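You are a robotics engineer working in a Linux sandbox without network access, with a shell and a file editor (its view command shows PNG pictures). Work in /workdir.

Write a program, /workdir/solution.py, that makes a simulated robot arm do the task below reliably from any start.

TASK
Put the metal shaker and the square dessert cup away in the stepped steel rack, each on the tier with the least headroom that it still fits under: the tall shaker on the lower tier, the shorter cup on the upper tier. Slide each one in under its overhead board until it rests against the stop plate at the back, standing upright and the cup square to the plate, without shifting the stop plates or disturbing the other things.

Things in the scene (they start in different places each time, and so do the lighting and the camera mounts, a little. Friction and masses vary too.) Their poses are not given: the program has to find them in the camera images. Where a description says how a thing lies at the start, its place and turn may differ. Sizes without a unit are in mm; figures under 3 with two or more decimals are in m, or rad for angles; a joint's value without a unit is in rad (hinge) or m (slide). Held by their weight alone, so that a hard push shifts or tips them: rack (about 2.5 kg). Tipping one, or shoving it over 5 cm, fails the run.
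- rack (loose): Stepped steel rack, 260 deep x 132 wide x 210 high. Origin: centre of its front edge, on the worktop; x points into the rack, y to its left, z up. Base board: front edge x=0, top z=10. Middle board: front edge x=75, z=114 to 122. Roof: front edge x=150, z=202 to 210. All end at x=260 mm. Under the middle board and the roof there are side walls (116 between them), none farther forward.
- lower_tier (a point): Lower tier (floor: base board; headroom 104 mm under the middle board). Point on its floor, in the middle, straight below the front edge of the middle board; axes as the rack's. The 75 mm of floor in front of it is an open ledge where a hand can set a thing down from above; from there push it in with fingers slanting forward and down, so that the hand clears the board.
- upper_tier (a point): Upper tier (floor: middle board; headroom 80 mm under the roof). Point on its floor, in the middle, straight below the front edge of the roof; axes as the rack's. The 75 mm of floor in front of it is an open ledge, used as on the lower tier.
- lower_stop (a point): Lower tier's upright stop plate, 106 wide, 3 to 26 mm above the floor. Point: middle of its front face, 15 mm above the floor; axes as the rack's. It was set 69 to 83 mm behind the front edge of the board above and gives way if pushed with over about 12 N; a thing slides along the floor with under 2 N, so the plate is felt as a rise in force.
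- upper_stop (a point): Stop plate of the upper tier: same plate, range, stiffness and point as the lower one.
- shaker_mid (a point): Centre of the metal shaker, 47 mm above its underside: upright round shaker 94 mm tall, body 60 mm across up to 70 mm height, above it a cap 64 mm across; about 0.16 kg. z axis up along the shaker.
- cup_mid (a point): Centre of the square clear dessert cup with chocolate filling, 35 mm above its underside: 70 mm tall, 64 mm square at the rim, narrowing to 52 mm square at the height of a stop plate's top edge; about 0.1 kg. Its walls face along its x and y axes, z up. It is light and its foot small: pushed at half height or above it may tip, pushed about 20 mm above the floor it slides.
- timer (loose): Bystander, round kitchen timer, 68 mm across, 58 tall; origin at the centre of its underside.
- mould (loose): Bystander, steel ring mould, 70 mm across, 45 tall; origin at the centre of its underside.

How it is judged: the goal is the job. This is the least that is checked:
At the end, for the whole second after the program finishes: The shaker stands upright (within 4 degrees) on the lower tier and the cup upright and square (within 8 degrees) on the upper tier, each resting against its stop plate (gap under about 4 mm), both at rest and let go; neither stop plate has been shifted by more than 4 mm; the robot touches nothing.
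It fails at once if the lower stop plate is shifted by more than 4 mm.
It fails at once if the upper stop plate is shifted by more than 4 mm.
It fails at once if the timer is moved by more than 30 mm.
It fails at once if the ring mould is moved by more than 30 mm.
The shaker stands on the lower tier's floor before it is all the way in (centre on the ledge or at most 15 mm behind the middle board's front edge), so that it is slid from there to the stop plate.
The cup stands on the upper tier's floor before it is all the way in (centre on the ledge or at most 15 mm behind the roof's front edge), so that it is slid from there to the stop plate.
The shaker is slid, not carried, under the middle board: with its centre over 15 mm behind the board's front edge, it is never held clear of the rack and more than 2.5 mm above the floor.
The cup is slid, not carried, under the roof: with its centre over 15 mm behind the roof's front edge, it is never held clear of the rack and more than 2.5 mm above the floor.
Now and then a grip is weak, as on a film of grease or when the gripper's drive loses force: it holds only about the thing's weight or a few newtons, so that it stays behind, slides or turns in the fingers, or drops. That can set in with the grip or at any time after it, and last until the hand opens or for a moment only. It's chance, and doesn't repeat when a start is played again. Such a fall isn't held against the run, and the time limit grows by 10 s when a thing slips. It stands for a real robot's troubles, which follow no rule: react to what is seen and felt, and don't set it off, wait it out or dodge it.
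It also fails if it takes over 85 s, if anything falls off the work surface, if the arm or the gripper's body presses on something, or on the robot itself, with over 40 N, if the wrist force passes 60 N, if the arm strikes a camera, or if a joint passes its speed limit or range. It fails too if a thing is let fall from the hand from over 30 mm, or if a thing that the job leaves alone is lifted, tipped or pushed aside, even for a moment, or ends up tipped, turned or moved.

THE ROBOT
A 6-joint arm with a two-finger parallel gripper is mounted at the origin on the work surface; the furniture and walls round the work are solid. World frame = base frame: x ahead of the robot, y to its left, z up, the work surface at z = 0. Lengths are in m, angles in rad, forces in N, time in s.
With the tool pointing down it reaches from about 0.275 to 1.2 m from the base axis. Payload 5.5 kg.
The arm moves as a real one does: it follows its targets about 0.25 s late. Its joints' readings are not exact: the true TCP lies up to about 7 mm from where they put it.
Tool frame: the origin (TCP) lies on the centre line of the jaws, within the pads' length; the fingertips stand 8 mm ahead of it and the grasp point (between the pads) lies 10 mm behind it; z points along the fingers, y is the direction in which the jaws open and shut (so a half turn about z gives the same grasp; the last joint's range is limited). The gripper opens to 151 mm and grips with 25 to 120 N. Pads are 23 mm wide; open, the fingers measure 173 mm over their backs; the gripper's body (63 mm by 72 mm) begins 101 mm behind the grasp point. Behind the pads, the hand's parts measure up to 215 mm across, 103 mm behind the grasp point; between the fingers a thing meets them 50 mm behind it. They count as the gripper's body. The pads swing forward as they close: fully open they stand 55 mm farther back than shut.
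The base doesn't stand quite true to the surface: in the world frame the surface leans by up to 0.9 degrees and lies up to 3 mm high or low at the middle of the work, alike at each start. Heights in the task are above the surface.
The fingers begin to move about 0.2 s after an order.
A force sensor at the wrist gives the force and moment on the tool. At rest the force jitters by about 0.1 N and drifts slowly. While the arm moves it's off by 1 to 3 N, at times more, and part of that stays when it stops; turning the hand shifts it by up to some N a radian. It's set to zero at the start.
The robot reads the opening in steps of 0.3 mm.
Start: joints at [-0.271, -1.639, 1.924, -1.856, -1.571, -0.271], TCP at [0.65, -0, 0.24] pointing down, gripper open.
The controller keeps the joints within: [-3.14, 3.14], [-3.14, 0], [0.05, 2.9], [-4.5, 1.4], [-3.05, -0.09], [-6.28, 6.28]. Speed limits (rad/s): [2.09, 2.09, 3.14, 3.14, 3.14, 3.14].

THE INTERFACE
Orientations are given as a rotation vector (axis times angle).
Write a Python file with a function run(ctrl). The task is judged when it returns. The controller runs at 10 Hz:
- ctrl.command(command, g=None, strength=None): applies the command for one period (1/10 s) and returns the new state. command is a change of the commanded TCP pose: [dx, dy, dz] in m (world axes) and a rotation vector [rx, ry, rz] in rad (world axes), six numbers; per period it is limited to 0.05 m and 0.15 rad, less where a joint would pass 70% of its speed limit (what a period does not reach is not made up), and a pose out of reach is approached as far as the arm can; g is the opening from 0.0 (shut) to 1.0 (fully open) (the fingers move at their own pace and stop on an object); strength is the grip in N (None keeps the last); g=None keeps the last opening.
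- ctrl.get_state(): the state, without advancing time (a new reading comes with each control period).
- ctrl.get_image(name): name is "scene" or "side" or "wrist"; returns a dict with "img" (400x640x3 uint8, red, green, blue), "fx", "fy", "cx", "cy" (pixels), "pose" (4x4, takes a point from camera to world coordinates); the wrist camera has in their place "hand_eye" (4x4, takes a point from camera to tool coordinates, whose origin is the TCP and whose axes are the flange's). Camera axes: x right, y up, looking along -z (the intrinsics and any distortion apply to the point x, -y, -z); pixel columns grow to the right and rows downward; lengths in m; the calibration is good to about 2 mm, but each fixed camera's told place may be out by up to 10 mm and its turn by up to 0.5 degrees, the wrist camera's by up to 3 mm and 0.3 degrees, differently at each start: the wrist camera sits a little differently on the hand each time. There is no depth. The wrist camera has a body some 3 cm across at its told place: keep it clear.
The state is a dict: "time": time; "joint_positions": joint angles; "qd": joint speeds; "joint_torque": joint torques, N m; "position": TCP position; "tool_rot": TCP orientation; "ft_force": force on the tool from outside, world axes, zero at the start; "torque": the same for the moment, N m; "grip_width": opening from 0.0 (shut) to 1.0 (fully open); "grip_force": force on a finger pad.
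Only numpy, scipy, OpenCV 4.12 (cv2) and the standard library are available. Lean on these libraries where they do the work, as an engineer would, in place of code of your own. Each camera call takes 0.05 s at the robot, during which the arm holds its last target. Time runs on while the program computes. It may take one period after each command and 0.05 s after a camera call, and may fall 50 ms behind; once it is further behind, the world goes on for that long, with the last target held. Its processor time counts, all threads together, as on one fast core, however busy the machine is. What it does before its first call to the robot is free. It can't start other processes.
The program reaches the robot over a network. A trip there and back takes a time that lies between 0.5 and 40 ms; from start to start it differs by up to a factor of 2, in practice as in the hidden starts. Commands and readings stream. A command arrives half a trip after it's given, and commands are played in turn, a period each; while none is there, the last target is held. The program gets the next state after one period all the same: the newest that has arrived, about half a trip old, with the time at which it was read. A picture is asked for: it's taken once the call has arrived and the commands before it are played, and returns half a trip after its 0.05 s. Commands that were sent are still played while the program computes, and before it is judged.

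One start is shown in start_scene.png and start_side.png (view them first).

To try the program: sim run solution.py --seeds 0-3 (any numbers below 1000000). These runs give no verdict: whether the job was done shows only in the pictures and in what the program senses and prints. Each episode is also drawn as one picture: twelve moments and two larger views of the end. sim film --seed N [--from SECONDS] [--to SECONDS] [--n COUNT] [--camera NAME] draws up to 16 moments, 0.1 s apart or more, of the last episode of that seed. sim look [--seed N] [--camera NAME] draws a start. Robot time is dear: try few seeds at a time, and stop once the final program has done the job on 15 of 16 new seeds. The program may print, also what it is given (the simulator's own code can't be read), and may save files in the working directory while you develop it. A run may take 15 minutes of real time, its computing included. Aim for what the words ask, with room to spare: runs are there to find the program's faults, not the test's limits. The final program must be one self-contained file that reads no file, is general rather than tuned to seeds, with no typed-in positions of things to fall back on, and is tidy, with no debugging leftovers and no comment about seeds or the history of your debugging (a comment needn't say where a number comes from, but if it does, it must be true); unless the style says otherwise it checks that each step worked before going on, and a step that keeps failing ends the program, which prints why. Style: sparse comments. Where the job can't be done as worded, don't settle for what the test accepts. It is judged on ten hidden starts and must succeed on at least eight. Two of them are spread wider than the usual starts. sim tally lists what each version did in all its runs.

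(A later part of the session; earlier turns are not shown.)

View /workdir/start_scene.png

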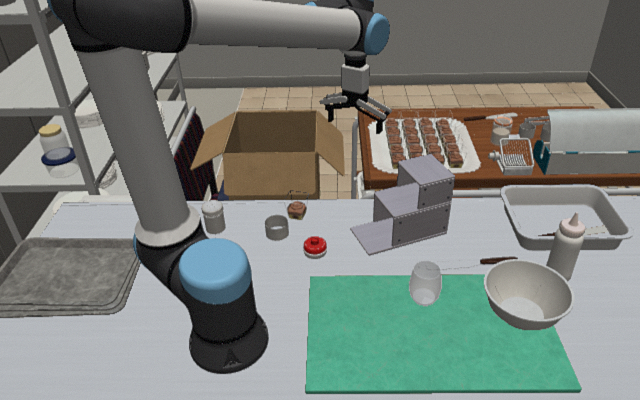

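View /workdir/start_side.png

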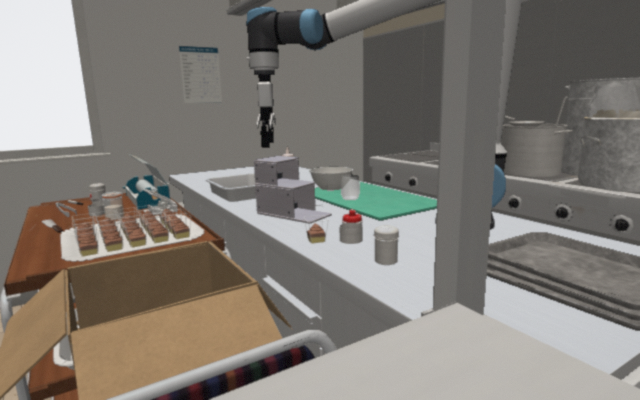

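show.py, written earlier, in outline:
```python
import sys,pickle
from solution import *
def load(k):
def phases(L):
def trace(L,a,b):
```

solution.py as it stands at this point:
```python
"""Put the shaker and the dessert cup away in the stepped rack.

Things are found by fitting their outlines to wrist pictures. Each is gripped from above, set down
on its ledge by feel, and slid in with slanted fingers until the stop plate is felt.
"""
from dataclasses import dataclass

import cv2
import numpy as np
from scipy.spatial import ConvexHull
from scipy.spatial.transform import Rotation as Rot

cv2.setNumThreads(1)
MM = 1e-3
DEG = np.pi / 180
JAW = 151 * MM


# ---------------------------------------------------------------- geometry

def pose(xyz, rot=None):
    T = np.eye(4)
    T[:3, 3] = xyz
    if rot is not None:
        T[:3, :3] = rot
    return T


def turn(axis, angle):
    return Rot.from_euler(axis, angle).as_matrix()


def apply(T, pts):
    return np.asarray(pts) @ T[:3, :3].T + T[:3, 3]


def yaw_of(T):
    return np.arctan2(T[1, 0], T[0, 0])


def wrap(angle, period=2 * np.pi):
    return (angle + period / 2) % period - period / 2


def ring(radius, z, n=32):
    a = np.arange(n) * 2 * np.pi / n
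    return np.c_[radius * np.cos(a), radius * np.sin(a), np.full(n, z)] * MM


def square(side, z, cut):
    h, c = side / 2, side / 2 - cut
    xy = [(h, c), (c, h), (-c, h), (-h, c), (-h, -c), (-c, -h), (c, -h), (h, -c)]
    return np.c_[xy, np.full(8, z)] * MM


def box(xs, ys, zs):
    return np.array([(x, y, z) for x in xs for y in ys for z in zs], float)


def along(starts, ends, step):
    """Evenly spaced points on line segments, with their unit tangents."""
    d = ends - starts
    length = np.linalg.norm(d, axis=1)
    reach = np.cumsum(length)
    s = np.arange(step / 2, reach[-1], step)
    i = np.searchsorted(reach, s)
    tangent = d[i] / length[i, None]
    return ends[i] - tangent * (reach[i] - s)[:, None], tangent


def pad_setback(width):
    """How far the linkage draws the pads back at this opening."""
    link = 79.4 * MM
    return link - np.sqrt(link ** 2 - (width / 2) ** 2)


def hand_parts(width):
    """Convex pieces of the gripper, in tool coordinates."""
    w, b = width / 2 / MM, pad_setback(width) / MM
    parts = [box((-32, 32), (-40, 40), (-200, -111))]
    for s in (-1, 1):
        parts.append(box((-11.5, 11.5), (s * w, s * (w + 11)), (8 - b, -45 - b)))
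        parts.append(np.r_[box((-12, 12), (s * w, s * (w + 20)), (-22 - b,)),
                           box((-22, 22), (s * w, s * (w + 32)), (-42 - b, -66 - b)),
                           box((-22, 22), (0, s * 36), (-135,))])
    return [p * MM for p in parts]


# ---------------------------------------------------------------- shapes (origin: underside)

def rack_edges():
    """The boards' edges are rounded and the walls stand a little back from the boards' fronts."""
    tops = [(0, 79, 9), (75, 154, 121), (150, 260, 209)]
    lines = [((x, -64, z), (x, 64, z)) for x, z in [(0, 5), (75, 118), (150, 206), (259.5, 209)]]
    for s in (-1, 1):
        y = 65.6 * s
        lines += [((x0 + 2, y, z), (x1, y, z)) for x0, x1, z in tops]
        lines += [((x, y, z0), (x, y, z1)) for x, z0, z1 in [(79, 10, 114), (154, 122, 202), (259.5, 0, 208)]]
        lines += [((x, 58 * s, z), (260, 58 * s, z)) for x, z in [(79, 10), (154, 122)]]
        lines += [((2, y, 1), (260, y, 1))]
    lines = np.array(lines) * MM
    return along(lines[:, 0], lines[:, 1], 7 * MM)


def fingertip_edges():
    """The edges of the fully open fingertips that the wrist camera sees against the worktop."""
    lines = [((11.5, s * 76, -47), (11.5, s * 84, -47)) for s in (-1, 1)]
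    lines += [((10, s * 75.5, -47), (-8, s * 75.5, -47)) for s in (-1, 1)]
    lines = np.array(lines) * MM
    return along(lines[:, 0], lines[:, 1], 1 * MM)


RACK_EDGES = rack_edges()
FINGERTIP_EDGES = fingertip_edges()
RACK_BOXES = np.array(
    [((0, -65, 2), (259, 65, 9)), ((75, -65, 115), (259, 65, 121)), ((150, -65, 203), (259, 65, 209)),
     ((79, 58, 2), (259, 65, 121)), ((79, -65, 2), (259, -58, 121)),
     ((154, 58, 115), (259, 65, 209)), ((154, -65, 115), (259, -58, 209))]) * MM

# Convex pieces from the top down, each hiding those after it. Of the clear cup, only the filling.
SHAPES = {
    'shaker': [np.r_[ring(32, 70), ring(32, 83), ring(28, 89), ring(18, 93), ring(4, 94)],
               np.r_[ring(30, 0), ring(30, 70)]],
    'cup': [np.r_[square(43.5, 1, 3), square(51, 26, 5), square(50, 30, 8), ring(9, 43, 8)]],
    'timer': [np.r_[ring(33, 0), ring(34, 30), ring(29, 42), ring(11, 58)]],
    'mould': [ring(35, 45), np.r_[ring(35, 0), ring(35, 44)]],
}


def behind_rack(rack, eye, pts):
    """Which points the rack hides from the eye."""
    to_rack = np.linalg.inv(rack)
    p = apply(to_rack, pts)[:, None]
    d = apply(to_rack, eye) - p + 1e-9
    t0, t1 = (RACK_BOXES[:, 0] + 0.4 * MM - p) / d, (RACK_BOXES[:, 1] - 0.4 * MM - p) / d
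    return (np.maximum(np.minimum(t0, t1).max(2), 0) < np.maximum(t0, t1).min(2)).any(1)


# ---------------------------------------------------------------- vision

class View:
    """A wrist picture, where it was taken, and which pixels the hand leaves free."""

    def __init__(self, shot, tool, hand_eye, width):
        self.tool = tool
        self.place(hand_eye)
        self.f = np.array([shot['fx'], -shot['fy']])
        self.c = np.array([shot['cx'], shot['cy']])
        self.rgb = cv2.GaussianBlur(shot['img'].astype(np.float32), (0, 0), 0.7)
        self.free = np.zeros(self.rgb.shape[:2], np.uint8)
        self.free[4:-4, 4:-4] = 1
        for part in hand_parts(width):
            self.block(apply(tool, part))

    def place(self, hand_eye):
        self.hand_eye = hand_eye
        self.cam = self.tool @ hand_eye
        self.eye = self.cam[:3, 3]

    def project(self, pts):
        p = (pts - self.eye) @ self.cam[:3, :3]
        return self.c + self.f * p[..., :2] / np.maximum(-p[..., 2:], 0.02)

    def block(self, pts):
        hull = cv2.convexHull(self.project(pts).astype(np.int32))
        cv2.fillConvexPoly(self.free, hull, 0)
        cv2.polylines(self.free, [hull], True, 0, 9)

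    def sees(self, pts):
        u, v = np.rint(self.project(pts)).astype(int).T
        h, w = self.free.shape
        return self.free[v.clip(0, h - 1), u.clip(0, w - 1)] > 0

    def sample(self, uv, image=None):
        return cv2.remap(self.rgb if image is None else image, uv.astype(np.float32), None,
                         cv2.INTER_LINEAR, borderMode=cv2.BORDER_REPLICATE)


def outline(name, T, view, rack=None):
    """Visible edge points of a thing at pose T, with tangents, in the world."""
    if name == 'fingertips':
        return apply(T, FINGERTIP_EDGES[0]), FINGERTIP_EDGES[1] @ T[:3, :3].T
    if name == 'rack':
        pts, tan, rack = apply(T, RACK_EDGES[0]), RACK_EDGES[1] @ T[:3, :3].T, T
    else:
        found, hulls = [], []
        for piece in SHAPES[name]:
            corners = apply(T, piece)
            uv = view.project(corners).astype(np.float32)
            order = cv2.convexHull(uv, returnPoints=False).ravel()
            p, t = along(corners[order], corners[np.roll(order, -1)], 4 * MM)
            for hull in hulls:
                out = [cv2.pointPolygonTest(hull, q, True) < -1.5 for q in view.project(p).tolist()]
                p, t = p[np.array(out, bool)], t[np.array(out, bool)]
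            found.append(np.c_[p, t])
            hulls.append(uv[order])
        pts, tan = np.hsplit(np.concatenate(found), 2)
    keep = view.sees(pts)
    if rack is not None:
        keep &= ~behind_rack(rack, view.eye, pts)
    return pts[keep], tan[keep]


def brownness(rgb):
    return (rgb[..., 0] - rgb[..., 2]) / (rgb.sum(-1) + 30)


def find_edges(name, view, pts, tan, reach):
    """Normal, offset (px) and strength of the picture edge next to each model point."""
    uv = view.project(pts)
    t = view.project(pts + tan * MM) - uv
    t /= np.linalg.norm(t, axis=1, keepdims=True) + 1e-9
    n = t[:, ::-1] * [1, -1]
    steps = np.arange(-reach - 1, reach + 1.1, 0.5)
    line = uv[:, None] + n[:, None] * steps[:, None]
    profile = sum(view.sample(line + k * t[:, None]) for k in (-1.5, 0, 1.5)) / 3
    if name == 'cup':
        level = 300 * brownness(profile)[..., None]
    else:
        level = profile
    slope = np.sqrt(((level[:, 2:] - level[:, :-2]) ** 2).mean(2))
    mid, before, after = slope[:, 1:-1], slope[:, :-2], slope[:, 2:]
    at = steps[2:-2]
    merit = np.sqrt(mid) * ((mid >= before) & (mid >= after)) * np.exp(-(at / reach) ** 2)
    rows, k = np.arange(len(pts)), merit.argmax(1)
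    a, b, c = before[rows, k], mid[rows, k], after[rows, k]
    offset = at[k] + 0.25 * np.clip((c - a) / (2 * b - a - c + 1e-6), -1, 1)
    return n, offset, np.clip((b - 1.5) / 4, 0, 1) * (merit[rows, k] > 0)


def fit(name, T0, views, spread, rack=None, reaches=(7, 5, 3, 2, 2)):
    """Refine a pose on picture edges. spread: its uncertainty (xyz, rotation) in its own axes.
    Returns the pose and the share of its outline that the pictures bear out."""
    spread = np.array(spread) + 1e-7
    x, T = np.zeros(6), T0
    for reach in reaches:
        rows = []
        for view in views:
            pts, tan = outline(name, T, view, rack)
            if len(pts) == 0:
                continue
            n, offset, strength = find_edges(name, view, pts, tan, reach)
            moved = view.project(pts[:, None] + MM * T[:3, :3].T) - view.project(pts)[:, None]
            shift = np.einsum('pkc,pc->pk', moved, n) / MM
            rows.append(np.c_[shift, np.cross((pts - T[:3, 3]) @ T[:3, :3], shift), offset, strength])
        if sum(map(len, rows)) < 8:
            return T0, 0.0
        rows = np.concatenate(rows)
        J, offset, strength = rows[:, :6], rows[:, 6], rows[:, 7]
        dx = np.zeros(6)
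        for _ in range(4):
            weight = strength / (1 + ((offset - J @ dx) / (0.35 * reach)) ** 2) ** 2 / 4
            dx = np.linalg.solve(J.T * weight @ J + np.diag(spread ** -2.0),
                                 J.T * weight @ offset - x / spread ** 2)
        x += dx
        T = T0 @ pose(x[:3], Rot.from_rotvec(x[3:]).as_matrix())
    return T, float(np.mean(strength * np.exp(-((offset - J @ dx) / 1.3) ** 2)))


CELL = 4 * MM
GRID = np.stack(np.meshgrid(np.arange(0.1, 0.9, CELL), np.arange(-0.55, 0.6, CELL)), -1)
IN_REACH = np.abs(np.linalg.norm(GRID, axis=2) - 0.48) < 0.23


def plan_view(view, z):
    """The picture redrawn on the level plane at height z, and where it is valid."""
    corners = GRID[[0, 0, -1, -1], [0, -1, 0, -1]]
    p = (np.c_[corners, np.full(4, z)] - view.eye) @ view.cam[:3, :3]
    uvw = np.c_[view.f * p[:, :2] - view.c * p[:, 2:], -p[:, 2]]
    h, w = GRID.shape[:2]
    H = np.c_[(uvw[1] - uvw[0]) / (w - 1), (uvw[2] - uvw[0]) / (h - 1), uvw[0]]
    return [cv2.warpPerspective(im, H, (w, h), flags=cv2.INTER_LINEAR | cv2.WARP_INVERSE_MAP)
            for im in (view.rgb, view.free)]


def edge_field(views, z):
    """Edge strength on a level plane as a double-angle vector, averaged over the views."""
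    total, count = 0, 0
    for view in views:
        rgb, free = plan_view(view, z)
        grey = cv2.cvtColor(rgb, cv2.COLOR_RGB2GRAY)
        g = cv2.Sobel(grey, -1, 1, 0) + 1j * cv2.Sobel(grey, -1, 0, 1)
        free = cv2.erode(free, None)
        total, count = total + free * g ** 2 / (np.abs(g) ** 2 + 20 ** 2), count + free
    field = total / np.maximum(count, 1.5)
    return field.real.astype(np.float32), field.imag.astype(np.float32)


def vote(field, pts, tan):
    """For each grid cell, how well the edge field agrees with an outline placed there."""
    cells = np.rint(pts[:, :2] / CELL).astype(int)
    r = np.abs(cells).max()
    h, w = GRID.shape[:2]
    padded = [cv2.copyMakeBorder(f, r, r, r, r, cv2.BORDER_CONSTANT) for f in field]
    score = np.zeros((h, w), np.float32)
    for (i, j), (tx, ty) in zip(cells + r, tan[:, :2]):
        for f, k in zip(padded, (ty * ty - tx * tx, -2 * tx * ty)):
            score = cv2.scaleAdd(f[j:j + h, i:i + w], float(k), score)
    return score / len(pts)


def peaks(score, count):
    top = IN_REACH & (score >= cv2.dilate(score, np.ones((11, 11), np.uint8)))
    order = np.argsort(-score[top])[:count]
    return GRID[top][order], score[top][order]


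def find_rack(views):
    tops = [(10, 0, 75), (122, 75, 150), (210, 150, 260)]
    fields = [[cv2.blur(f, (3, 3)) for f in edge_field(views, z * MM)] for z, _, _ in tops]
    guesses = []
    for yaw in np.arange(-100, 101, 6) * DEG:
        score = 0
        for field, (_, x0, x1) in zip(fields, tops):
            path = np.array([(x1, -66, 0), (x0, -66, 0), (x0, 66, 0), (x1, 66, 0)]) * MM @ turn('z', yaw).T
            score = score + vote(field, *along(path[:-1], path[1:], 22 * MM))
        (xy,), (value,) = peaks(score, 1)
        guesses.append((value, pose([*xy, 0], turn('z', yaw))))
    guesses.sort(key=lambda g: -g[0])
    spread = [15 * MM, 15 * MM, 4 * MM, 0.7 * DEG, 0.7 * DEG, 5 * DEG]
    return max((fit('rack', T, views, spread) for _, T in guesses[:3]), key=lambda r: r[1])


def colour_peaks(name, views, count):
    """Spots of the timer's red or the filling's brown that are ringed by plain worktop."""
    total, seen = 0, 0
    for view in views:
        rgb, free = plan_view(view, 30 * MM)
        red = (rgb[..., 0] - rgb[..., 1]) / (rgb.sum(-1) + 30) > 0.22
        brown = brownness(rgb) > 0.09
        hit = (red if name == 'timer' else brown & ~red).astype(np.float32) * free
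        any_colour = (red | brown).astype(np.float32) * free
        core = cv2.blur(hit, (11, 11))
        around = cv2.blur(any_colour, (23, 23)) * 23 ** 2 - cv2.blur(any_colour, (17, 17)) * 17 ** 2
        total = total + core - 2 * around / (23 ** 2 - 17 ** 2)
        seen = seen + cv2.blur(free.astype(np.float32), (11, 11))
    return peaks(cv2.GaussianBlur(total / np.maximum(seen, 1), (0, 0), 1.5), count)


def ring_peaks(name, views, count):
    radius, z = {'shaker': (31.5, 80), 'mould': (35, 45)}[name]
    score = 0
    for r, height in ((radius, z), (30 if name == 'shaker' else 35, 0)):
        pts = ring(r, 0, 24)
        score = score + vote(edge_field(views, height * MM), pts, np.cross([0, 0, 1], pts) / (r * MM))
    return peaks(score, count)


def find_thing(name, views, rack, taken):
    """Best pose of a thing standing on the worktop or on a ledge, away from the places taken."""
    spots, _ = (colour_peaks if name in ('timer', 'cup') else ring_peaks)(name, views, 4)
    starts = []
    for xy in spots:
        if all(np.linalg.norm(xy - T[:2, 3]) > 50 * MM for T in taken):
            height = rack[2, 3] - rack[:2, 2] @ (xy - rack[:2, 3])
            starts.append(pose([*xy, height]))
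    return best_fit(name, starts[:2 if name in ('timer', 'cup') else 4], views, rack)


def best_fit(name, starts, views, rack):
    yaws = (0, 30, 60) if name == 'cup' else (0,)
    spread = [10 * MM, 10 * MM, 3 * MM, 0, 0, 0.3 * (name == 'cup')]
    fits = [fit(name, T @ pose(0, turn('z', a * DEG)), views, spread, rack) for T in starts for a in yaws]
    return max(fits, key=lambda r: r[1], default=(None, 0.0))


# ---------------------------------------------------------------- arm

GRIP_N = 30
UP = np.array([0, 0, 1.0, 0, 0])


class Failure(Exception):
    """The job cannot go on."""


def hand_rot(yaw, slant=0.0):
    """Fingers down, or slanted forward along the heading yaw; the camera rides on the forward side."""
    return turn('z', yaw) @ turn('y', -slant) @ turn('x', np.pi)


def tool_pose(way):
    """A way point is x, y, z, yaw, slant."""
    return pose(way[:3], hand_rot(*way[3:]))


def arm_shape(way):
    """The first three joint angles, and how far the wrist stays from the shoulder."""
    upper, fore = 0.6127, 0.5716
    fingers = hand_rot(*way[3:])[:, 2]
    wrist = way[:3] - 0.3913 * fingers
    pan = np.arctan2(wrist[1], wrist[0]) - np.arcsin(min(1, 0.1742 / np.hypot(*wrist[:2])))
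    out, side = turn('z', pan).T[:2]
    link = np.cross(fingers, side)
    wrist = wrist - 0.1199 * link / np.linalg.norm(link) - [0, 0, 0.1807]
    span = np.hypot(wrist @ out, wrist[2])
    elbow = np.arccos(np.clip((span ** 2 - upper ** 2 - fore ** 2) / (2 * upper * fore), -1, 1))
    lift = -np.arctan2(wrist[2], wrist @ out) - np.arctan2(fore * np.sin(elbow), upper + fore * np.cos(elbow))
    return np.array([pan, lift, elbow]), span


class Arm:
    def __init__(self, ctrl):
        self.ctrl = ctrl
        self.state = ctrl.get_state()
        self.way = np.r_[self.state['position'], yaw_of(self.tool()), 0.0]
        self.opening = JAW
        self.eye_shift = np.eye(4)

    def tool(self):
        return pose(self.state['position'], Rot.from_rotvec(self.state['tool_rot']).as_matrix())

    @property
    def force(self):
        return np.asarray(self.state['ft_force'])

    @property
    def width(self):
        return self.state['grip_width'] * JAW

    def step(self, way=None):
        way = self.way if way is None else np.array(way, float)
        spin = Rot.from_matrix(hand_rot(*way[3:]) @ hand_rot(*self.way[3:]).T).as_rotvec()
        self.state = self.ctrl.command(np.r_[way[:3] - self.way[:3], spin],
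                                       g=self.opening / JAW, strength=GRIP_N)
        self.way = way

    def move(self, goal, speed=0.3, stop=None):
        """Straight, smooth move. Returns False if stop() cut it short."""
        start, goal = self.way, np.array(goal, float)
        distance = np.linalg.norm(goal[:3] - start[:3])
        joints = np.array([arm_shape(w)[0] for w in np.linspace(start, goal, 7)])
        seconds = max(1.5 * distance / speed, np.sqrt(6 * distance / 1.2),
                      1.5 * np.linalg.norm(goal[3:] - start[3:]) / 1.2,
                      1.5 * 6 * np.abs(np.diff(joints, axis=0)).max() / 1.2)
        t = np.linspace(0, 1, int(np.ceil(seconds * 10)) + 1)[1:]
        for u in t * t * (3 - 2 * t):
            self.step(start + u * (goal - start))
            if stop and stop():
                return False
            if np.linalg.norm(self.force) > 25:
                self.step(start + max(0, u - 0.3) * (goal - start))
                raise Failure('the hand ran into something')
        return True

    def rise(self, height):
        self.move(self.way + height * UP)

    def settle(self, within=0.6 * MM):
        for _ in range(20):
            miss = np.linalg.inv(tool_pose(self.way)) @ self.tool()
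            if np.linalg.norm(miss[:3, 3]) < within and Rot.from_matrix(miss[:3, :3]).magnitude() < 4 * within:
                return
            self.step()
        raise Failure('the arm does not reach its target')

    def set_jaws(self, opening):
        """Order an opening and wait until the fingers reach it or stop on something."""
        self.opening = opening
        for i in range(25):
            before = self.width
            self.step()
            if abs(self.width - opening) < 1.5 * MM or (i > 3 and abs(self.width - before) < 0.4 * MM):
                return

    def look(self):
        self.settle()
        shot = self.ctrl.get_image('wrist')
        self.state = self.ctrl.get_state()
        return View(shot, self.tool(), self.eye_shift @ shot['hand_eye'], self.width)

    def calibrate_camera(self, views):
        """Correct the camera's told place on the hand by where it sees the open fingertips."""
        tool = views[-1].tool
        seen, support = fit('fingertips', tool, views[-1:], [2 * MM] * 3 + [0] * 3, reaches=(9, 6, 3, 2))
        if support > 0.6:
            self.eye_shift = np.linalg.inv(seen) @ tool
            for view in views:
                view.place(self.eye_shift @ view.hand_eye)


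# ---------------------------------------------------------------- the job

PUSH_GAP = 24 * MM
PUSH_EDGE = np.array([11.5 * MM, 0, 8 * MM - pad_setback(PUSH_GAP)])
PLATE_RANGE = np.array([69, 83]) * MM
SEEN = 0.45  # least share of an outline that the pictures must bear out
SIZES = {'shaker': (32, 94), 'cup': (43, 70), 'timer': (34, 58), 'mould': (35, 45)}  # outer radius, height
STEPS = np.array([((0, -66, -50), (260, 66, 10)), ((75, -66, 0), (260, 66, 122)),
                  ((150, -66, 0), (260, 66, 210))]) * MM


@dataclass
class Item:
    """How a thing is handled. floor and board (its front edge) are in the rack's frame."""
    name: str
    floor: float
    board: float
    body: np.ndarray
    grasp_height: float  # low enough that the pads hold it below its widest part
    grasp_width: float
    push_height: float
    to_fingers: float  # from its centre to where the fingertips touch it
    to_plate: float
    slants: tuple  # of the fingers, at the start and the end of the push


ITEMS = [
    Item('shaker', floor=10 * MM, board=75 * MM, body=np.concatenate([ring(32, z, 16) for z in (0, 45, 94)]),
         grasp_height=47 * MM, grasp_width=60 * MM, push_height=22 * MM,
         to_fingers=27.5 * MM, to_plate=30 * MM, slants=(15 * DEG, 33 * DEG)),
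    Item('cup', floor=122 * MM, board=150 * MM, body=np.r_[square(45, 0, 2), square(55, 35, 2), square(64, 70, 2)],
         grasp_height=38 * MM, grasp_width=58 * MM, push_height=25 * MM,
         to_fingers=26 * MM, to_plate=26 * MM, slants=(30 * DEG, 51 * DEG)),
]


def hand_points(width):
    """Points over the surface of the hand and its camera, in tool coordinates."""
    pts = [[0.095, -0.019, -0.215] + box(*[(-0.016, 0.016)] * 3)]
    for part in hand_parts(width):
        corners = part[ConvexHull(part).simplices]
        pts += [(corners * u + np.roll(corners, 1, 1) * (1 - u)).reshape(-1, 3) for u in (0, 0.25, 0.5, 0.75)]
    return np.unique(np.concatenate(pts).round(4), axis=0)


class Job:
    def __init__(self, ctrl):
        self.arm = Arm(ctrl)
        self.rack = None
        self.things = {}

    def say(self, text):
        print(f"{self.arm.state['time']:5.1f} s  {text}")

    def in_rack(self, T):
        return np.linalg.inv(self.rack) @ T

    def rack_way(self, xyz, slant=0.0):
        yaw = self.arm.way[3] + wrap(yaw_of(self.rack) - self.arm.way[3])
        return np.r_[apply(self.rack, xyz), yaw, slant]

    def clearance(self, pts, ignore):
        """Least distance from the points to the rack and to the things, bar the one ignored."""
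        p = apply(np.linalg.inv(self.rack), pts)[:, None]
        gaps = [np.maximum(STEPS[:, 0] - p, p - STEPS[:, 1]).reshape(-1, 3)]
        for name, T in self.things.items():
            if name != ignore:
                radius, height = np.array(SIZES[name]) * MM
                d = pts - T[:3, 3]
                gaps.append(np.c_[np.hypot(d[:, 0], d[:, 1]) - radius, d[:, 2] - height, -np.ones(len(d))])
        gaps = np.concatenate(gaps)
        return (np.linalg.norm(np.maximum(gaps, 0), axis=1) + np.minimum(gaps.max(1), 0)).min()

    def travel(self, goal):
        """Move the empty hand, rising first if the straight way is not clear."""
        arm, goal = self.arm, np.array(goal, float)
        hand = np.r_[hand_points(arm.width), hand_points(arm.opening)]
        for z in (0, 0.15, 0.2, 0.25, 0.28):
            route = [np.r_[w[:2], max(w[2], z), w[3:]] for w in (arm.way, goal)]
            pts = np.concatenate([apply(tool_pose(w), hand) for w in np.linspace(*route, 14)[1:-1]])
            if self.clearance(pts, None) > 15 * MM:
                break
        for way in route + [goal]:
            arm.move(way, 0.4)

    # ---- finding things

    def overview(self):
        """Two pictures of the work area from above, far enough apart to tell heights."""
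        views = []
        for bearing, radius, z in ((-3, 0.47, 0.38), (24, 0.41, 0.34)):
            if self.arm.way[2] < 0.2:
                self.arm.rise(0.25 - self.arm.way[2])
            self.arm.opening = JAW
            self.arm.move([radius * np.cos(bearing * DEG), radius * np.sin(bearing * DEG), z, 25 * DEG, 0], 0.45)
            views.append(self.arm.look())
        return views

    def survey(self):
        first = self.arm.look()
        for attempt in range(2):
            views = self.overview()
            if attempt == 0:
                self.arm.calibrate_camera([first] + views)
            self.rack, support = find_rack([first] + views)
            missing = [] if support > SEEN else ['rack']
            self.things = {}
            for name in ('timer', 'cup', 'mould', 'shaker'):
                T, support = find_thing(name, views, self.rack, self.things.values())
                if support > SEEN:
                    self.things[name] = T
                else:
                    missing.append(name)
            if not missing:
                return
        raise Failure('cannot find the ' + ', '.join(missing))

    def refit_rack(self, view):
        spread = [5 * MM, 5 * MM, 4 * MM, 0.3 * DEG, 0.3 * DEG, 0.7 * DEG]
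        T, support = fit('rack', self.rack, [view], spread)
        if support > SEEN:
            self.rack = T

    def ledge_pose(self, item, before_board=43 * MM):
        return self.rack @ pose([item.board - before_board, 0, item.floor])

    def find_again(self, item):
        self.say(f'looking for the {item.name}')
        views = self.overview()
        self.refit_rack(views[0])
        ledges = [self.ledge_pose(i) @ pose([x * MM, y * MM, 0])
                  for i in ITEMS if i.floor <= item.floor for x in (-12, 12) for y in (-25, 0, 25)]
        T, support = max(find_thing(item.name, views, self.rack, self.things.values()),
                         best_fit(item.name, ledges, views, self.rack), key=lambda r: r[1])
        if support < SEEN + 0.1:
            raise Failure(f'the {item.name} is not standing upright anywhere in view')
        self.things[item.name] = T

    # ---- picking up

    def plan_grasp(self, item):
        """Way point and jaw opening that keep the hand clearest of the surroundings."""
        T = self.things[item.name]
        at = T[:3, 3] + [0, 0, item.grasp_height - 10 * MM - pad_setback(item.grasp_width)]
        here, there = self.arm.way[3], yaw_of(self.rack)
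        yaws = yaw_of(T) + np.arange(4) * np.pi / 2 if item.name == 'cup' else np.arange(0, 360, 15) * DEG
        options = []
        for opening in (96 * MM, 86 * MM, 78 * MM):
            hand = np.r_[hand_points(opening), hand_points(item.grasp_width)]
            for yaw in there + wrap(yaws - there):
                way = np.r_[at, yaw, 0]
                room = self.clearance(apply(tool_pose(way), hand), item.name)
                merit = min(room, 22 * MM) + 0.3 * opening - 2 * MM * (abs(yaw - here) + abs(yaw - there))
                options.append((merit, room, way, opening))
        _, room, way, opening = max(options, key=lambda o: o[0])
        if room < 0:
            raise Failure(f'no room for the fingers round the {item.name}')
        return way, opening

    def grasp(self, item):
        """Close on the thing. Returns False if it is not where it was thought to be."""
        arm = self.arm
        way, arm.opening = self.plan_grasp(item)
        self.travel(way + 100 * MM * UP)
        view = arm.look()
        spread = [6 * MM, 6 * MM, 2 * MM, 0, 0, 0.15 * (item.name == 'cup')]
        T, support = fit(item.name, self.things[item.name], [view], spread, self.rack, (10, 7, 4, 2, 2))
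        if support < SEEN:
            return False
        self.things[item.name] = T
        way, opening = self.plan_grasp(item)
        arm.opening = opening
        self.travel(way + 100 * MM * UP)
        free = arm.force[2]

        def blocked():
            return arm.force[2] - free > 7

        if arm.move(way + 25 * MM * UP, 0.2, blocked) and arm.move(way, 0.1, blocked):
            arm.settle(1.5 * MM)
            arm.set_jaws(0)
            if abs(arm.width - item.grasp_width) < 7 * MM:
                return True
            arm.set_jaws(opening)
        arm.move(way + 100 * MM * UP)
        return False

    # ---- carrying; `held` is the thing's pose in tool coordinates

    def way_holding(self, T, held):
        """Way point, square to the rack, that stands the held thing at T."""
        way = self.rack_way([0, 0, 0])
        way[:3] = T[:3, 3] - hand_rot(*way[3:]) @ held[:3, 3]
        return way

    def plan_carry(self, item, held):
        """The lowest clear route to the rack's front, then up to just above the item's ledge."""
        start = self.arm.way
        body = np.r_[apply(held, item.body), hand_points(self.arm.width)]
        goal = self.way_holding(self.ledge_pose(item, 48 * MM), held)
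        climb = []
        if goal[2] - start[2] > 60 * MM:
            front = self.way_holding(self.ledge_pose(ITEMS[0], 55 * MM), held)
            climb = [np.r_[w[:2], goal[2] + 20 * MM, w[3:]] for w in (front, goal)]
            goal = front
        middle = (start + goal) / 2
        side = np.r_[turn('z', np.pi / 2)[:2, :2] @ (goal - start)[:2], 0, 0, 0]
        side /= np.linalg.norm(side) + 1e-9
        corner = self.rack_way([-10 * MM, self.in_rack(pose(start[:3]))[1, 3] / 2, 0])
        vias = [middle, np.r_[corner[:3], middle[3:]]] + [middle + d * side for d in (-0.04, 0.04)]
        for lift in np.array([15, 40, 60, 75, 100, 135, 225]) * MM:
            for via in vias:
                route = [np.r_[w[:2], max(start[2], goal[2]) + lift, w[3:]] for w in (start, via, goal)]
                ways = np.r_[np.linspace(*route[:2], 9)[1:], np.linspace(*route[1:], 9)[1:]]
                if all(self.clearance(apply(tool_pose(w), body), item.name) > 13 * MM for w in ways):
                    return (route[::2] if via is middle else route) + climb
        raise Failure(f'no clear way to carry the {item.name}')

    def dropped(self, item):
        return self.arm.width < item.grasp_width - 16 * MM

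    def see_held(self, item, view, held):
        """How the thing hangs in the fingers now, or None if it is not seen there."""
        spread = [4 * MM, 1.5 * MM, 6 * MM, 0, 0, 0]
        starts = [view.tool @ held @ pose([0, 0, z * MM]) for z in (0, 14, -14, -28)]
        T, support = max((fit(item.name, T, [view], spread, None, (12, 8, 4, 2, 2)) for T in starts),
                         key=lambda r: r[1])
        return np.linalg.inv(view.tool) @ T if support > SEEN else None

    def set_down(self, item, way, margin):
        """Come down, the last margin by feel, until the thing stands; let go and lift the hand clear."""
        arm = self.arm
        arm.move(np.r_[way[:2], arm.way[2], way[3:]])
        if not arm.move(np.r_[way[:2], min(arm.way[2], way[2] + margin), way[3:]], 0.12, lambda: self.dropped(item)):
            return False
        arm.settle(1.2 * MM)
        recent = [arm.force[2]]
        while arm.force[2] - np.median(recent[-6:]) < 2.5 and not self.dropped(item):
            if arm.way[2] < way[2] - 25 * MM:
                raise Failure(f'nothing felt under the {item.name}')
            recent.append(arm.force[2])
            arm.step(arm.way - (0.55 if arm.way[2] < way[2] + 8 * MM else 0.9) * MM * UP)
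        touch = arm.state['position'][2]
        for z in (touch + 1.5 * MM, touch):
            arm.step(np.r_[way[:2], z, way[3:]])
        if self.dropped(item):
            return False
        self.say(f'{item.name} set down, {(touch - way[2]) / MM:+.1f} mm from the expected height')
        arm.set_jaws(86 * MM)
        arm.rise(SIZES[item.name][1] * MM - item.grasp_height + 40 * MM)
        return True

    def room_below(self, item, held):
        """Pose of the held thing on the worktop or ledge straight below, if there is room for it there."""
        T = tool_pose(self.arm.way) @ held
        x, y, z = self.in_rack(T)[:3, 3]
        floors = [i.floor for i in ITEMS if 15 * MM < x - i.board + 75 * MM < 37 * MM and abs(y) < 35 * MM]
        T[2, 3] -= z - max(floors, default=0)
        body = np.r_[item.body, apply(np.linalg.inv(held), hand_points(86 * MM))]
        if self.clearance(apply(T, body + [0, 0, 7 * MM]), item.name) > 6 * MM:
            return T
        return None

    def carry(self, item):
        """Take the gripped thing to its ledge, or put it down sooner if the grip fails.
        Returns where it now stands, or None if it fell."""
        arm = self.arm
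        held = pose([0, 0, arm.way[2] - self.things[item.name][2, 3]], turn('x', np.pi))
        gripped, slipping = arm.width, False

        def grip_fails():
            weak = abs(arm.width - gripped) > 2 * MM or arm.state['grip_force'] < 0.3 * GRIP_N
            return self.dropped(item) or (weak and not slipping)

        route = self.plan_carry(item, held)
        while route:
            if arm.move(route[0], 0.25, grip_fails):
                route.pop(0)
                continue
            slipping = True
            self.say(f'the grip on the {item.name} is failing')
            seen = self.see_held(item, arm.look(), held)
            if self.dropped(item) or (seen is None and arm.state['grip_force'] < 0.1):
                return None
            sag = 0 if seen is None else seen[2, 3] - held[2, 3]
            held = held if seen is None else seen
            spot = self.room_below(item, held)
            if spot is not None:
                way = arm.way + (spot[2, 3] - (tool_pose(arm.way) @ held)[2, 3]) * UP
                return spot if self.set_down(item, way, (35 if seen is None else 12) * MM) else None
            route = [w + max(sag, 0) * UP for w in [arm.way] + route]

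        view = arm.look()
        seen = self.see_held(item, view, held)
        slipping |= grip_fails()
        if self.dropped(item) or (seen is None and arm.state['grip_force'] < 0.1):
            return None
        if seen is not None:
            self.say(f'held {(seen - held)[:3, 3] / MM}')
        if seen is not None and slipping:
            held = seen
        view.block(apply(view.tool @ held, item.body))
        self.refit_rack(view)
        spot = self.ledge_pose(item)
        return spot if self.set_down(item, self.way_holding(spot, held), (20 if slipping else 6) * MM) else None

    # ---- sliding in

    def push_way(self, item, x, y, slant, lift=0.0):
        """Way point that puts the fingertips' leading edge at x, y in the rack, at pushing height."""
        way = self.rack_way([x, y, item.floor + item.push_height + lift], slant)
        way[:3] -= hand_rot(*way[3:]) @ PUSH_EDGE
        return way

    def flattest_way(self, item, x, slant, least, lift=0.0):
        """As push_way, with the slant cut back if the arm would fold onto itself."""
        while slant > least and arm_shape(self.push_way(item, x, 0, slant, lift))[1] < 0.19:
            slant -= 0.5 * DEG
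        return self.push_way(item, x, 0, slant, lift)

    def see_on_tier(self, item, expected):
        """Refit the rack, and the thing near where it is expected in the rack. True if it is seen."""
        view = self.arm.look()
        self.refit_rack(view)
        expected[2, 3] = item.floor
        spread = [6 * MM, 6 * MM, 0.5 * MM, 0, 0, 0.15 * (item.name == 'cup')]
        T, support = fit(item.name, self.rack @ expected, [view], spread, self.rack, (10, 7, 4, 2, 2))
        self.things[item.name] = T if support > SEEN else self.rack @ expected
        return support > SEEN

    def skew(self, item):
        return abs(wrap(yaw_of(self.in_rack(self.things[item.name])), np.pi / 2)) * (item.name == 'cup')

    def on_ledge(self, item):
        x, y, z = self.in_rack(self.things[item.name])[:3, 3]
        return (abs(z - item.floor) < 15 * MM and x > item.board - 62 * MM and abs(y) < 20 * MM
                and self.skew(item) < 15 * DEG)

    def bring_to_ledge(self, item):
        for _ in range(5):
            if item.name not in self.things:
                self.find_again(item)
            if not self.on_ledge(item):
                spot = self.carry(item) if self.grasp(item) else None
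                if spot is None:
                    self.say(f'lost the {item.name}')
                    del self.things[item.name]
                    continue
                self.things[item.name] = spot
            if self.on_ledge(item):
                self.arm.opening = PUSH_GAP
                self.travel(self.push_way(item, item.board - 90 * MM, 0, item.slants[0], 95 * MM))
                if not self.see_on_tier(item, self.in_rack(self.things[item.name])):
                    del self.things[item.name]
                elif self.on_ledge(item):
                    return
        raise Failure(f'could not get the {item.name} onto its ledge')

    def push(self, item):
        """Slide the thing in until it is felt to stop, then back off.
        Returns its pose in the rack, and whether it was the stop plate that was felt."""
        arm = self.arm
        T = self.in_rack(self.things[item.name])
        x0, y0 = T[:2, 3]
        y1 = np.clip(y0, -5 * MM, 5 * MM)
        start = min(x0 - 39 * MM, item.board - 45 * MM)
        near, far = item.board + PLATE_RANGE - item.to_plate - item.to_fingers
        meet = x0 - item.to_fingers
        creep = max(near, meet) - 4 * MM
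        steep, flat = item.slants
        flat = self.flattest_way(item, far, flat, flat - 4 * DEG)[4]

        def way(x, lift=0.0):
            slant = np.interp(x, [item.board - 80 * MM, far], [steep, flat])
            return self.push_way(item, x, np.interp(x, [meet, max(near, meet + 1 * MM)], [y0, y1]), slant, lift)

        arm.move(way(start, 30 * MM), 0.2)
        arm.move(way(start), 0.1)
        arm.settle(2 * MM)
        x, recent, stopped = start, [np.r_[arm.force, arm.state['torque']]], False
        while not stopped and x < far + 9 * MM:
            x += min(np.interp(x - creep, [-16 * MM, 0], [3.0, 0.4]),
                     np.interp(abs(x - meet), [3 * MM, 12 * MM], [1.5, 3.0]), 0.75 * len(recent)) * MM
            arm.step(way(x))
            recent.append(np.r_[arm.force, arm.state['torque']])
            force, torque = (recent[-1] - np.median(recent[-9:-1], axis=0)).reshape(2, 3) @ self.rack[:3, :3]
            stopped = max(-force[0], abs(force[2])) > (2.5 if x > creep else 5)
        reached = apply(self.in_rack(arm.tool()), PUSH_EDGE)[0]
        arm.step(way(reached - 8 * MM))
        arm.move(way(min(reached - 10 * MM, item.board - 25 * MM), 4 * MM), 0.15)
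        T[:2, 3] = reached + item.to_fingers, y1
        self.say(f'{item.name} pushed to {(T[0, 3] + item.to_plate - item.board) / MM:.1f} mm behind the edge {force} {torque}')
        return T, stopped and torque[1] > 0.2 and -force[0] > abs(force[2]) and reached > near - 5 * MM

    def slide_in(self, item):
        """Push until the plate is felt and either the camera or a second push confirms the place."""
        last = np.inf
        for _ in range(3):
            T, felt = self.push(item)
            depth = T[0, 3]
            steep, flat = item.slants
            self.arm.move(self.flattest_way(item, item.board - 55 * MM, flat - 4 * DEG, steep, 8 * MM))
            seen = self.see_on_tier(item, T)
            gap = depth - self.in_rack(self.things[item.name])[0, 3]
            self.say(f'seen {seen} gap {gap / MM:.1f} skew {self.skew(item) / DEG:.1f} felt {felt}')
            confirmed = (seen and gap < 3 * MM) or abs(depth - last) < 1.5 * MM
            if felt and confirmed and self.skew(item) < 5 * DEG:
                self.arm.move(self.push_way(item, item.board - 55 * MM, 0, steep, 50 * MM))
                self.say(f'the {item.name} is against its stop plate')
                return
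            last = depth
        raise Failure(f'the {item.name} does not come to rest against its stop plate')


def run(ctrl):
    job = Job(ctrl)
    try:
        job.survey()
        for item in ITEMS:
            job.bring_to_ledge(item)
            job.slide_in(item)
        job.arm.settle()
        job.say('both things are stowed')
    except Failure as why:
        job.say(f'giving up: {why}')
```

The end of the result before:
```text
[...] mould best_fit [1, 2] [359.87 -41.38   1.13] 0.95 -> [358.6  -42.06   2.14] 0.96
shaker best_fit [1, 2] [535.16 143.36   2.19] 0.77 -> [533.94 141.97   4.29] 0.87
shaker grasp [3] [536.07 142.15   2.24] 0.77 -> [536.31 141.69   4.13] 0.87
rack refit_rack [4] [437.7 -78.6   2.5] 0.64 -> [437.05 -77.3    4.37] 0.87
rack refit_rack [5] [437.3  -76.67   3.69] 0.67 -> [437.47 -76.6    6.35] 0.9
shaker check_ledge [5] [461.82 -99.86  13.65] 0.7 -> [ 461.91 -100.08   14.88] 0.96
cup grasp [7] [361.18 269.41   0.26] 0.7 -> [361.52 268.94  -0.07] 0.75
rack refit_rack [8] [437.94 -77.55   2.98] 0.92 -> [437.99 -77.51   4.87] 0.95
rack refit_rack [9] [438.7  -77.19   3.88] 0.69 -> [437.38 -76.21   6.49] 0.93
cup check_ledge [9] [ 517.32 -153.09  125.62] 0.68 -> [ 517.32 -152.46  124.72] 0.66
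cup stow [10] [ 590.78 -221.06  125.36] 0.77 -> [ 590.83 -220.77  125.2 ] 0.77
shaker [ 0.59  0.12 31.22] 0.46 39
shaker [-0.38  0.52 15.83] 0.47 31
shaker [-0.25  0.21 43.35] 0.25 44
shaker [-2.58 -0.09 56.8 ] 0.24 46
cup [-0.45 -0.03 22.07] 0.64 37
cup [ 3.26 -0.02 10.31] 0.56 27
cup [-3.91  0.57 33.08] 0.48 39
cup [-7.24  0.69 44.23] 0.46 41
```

```bash
cd /workdir; cat > t8.py <<'E'
from show import *
L=load('40555'); ims=[]
for i,n,h in((4,'shaker',31),(8,'cup',22)):
    v=L['V'][i]
    for z in (0,):
        T,s=fit(n,v.tool@pose([0,0,h*MM],turn('x',np.pi))@pose([0,0,z*MM]),[v],[4*MM,1.5*MM,6*MM,0,0,0],None,(12,8,4,2,2))
        x,y,w=230,150,240;k=4
        im=cv2.resize((L['views'][i][0]['img'][:,:,::-1]*(0.7+0.3*v.free[...,None])+30*(1-v.free[...,None])).astype('u1')[y:y+w,x:x+w],None,fx=k,fy=k,interpolation=cv2.INTER_CUBIC)
        for u in v.project(outline(n,T,v)[0]): cv2.circle(im,tuple(np.rint((u-[x,y]+.5)*k-.5).astype(int)),2,(0,0,255),-1)
        ims.append(im)
cv2.imwrite('m.png',np.hstack(ims))
E
python3 t8.py
```

View /workdir/m.png

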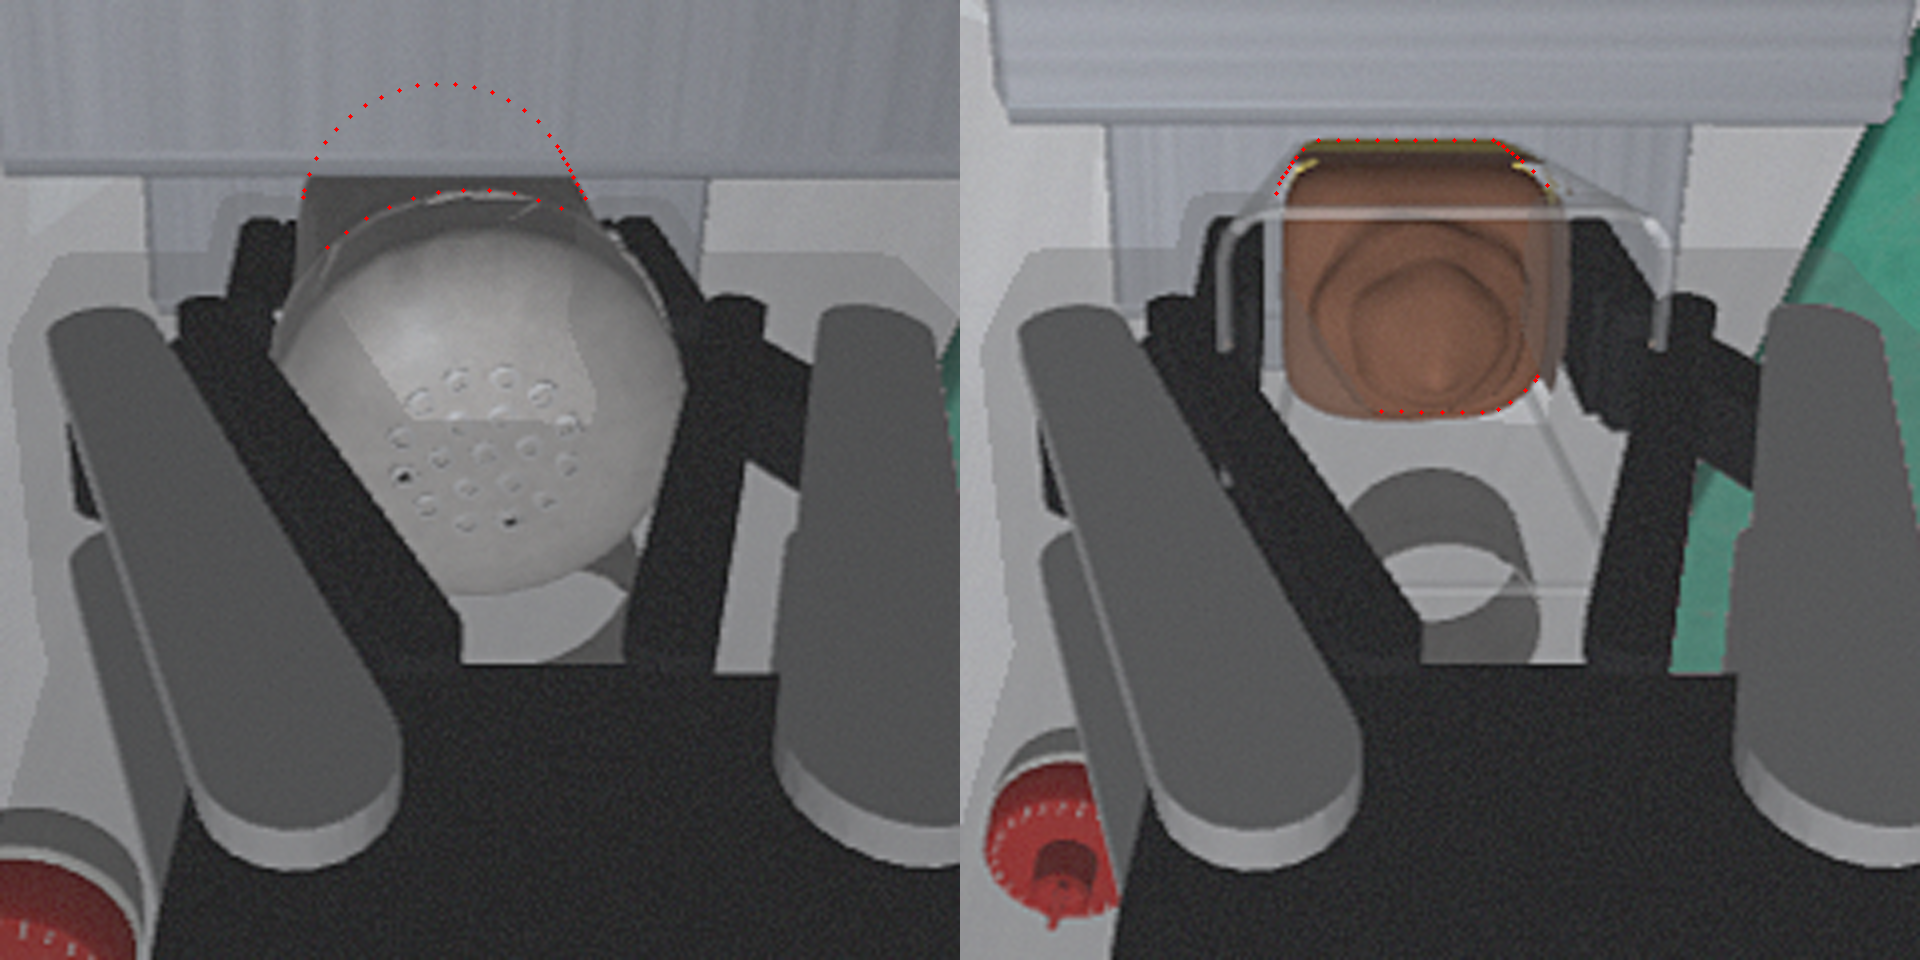

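```bash
cd /workdir; cat > ed.py <<'E'
s=open('/workdir/solution.py').read()
def rep(a,b):
    global s
    assert s.count(a)==1,a
    s=s.replace(a,b)
def between(a,b,new):
    global s
    i=s.index(a); j=s.index(b,i) if b else len(s)
    s=s[:i]+new+s[j:]
def save(): open('/workdir/solution.py','w').write(s)
E
python3 - <<'E'
from ed import *
rep("y = 65.6 * s","y = 65.9 * s")
between("    def dropped(self","    def set_down",'''    def dropped(self, item):
        short = item.grasp_width - self.arm.width
        return short > 16 * MM or (short > 6 * MM and self.arm.state['grip_force'] < 0.05)

''')
rep('''        while arm.force[2] - np.median(recent[-6:]) < 2.5 and not self.dropped(item):
            if arm.way[2] < way[2] - 25 * MM:
                raise Failure(f'nothing felt under the {item.name}')
''','''        while arm.force[2] - np.median(recent[-6:]) < 2.5 and not self.dropped(item):
            if arm.way[2] < way[2] - 16 * MM:  # a loose grip gives way instead of passing on the touch
                break
''')
between("        def grip_fails():","    # ---- sliding in",'''        def grip_fails():
            weak = abs(arm.width - gripped) > 2 * MM or arm.state['grip_force'] < 0.3 * GRIP_N
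            return self.dropped(item) or (weak and not slipping)

        def sag():
            """How much lower it may hang: wider jaws mean it has slid down to its cap or rim."""
            return 40 * MM if arm.width - gripped > 2.5 * MM else 10 * MM * slipping

        route = self.plan_carry(item, held)
        while route:
            if arm.move(route[0], 0.25, grip_fails):
                route.pop(0)
                continue
            slipping = True
            self.say(f'the grip on the {item.name} is failing')
            arm.settle(2 * MM)
            if self.dropped(item):
                return None
            spot = self.room_below(item, held)
            if spot is not None:
                way = arm.way + (spot[2, 3] - (tool_pose(arm.way) @ held)[2, 3]) * UP
                return spot if self.set_down(item, way, 6 * MM + sag()) else None
            route = [w + sag() * UP for w in [arm.way] + route]

        view = arm.look()
        slipping |= grip_fails()
        if self.dropped(item):
            return None
        view.block(apply(view.tool @ held, item.body))
        self.refit_rack(view)
        spot = self.ledge_pose(item)
        return spot if self.set_down(item, self.way_holding(spot, held), 6 * MM + sag()) else None

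''')
save()
E
cat > touch.py <<'E'

_si=Job.slide_in
def _slide(self,item):
    rk=[]
    _p=self.push
    def push(it):
        rk.append(self.rack); return _p(it)
    self.push=push; _si(self,item); self.push=_p
    arm=self.arm; keep=self.rack; self.rack=rk[0]; sl=item.slants[1]-8*DEG; low=23*MM*np.sin(sl)
    w=self.push_way(item,item.board-20*MM,0,sl,-item.push_height+low+5*MM)
    arm.move(w+30*MM*UP);arm.move(w,.1); arm.settle(); f0=arm.force[2]
    for i in range(30):
        arm.step(arm.way-.4*MM*UP)
        if arm.force[2]-f0>1.5: break
    z=apply(self.in_rack(arm.tool()),PUSH_EDGE*[-1,1,1])[2]
    arm.step(arm.way+5*MM*UP); print('   TOUCH floor is',round((z-item.floor)/MM,1),'above estimate; rack',rk[0][:3,3]/MM,keep[:3,3]/MM)
    self.rack=keep; arm.move(self.push_way(item,item.board-55*MM,0,item.slants[0],50*MM))
Job.slide_in=_slide
E
cat solution.py dbg.py touch.py > dev.py; sim run dev.py --seeds 1-2;  sim run dev.py --seeds 20
```

```text
seed 1: ran (64.52 s, 0.53 s of it while the program computed)
  peaks (forces smoothed over 0.04 s; joint_speed as a share of its limit): {'wrist_N': 12.83, 'joint_speed': 0.44}
  printed:
     13.5 s  shaker set down, +1.0 mm from the expected height
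     25.8 s  shaker pushed to 78.1 mm behind the edge [-4.08  0.09  1.93] [0.   1.09 0.02]
     26.8 s  seen True gap 1.1 skew 0.0 felt True
     27.3 s  the shaker is against its stop plate
       TOUCH floor is -1.2 above estimate; rack [ 465.04 -133.67    5.7 ] [ 465.22 -134.38    4.63]
     44.5 s  cup set down, -1.2 mm from the expected height
     57.2 s  cup pushed to 79.2 mm behind the edge [-4.39 -0.39  1.35] [-0.04  0.66 -0.05]
     58.3 s  seen True gap 0.2 skew 0.9 felt True
     58.8 s  the cup is against its stop plate
       TOUCH floor is -0.4 above estimate; rack [ 464.74 -133.02    5.61] [ 465.19 -133.8     4.38]
     63.2 s  both things are stowed
    log 79404
seed 2: ran (83.47 s, 0.42 s of it while the program computed)
  peaks (forces smoothed over 0.04 s; joint_speed as a share of its limit): {'wrist_N': 11.42, 'joint_speed': 0.46}
  printed:
     13.7 s  shaker set down, +0.8 mm from the expected height
     27.9 s  shaker pushed to 85.7 mm behind the edge [-4.32 -0.02  1.54] [-0.05  1.02 -0.03]
     29.0 s  seen True gap 4.3 skew 0.0 felt True
     35.9 s  shaker pushed to 84.4 mm behind the edge [-3.86 -0.13  1.86] [0.01 1.   0.02]
     36.9 s  seen True gap 3.1 skew 0.0 felt True
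     37.4 s  the shaker is against its stop plate
       TOUCH floor is -0.4 above estimate; rack [432.45 -72.42   5.32] [433.66 -72.73   2.81]
     53.0 s  cup set down, +1.1 mm from the expected height
     67.6 s  cup pushed to 85.3 mm behind the edge [-6.91 -0.66  2.74] [-0.11  0.75 -0.13]
     68.7 s  seen True gap 3.9 skew 0.9 felt True
     76.0 s  cup pushed to 85.1 mm behind the edge [-3.76 -0.2   1.76] [-0.04  0.47 -0.05]
     77.0 s  seen True gap 3.6 skew 1.2 felt True
     77.5 s  the cup is against its stop plate
       TOUCH floor is -1.1 above estimate; rack [433.82 -73.11   6.27] [435.37 -73.33   3.29]
     82.1 s  both things are stowed
    log 70529
seed 1 drawn, picture: /workdir/pics/film_7_1.png
seed 2 drawn, picture: /workdir/pics/film_7_2.png
2 run
seed 20: ran (60.7 s, 0.26 s of it while the program computed)
  peaks (forces smoothed over 0.04 s; joint_speed as a share of its limit): {'wrist_N': 11.09, 'joint_speed': 0.48}
  printed:
     12.1 s  shaker set down, +1.5 mm from the expected height
     24.8 s  shaker pushed to 79.7 mm behind the edge [-3.35  0.11  1.13] [-0.01  0.88 -0.01]
     25.8 s  seen True gap 1.2 skew 0.0 felt True
     26.3 s  the shaker is against its stop plate
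       TOUCH floor is -0.4 above estimate; rack [ 497.4  -107.85    4.94] [ 498.46 -108.07    3.27]
     42.4 s  cup set down, +2.5 mm from the expected height
     53.9 s  cup pushed to 74.1 mm behind the edge [-3.37 -0.08  1.09] [-0.08  0.55 -0.1 ]
     55.0 s  seen True gap -0.3 skew 1.8 felt True
     55.5 s  the cup is against its stop plate
       TOUCH floor is 1.7 above estimate; rack [ 498.7  -106.51    3.26] [ 499.4  -107.39    2.12]
     59.4 s  both things are stowed
    log 38815
seed 20 drawn, picture: /workdir/pics/film_8_20.png
1 run
```

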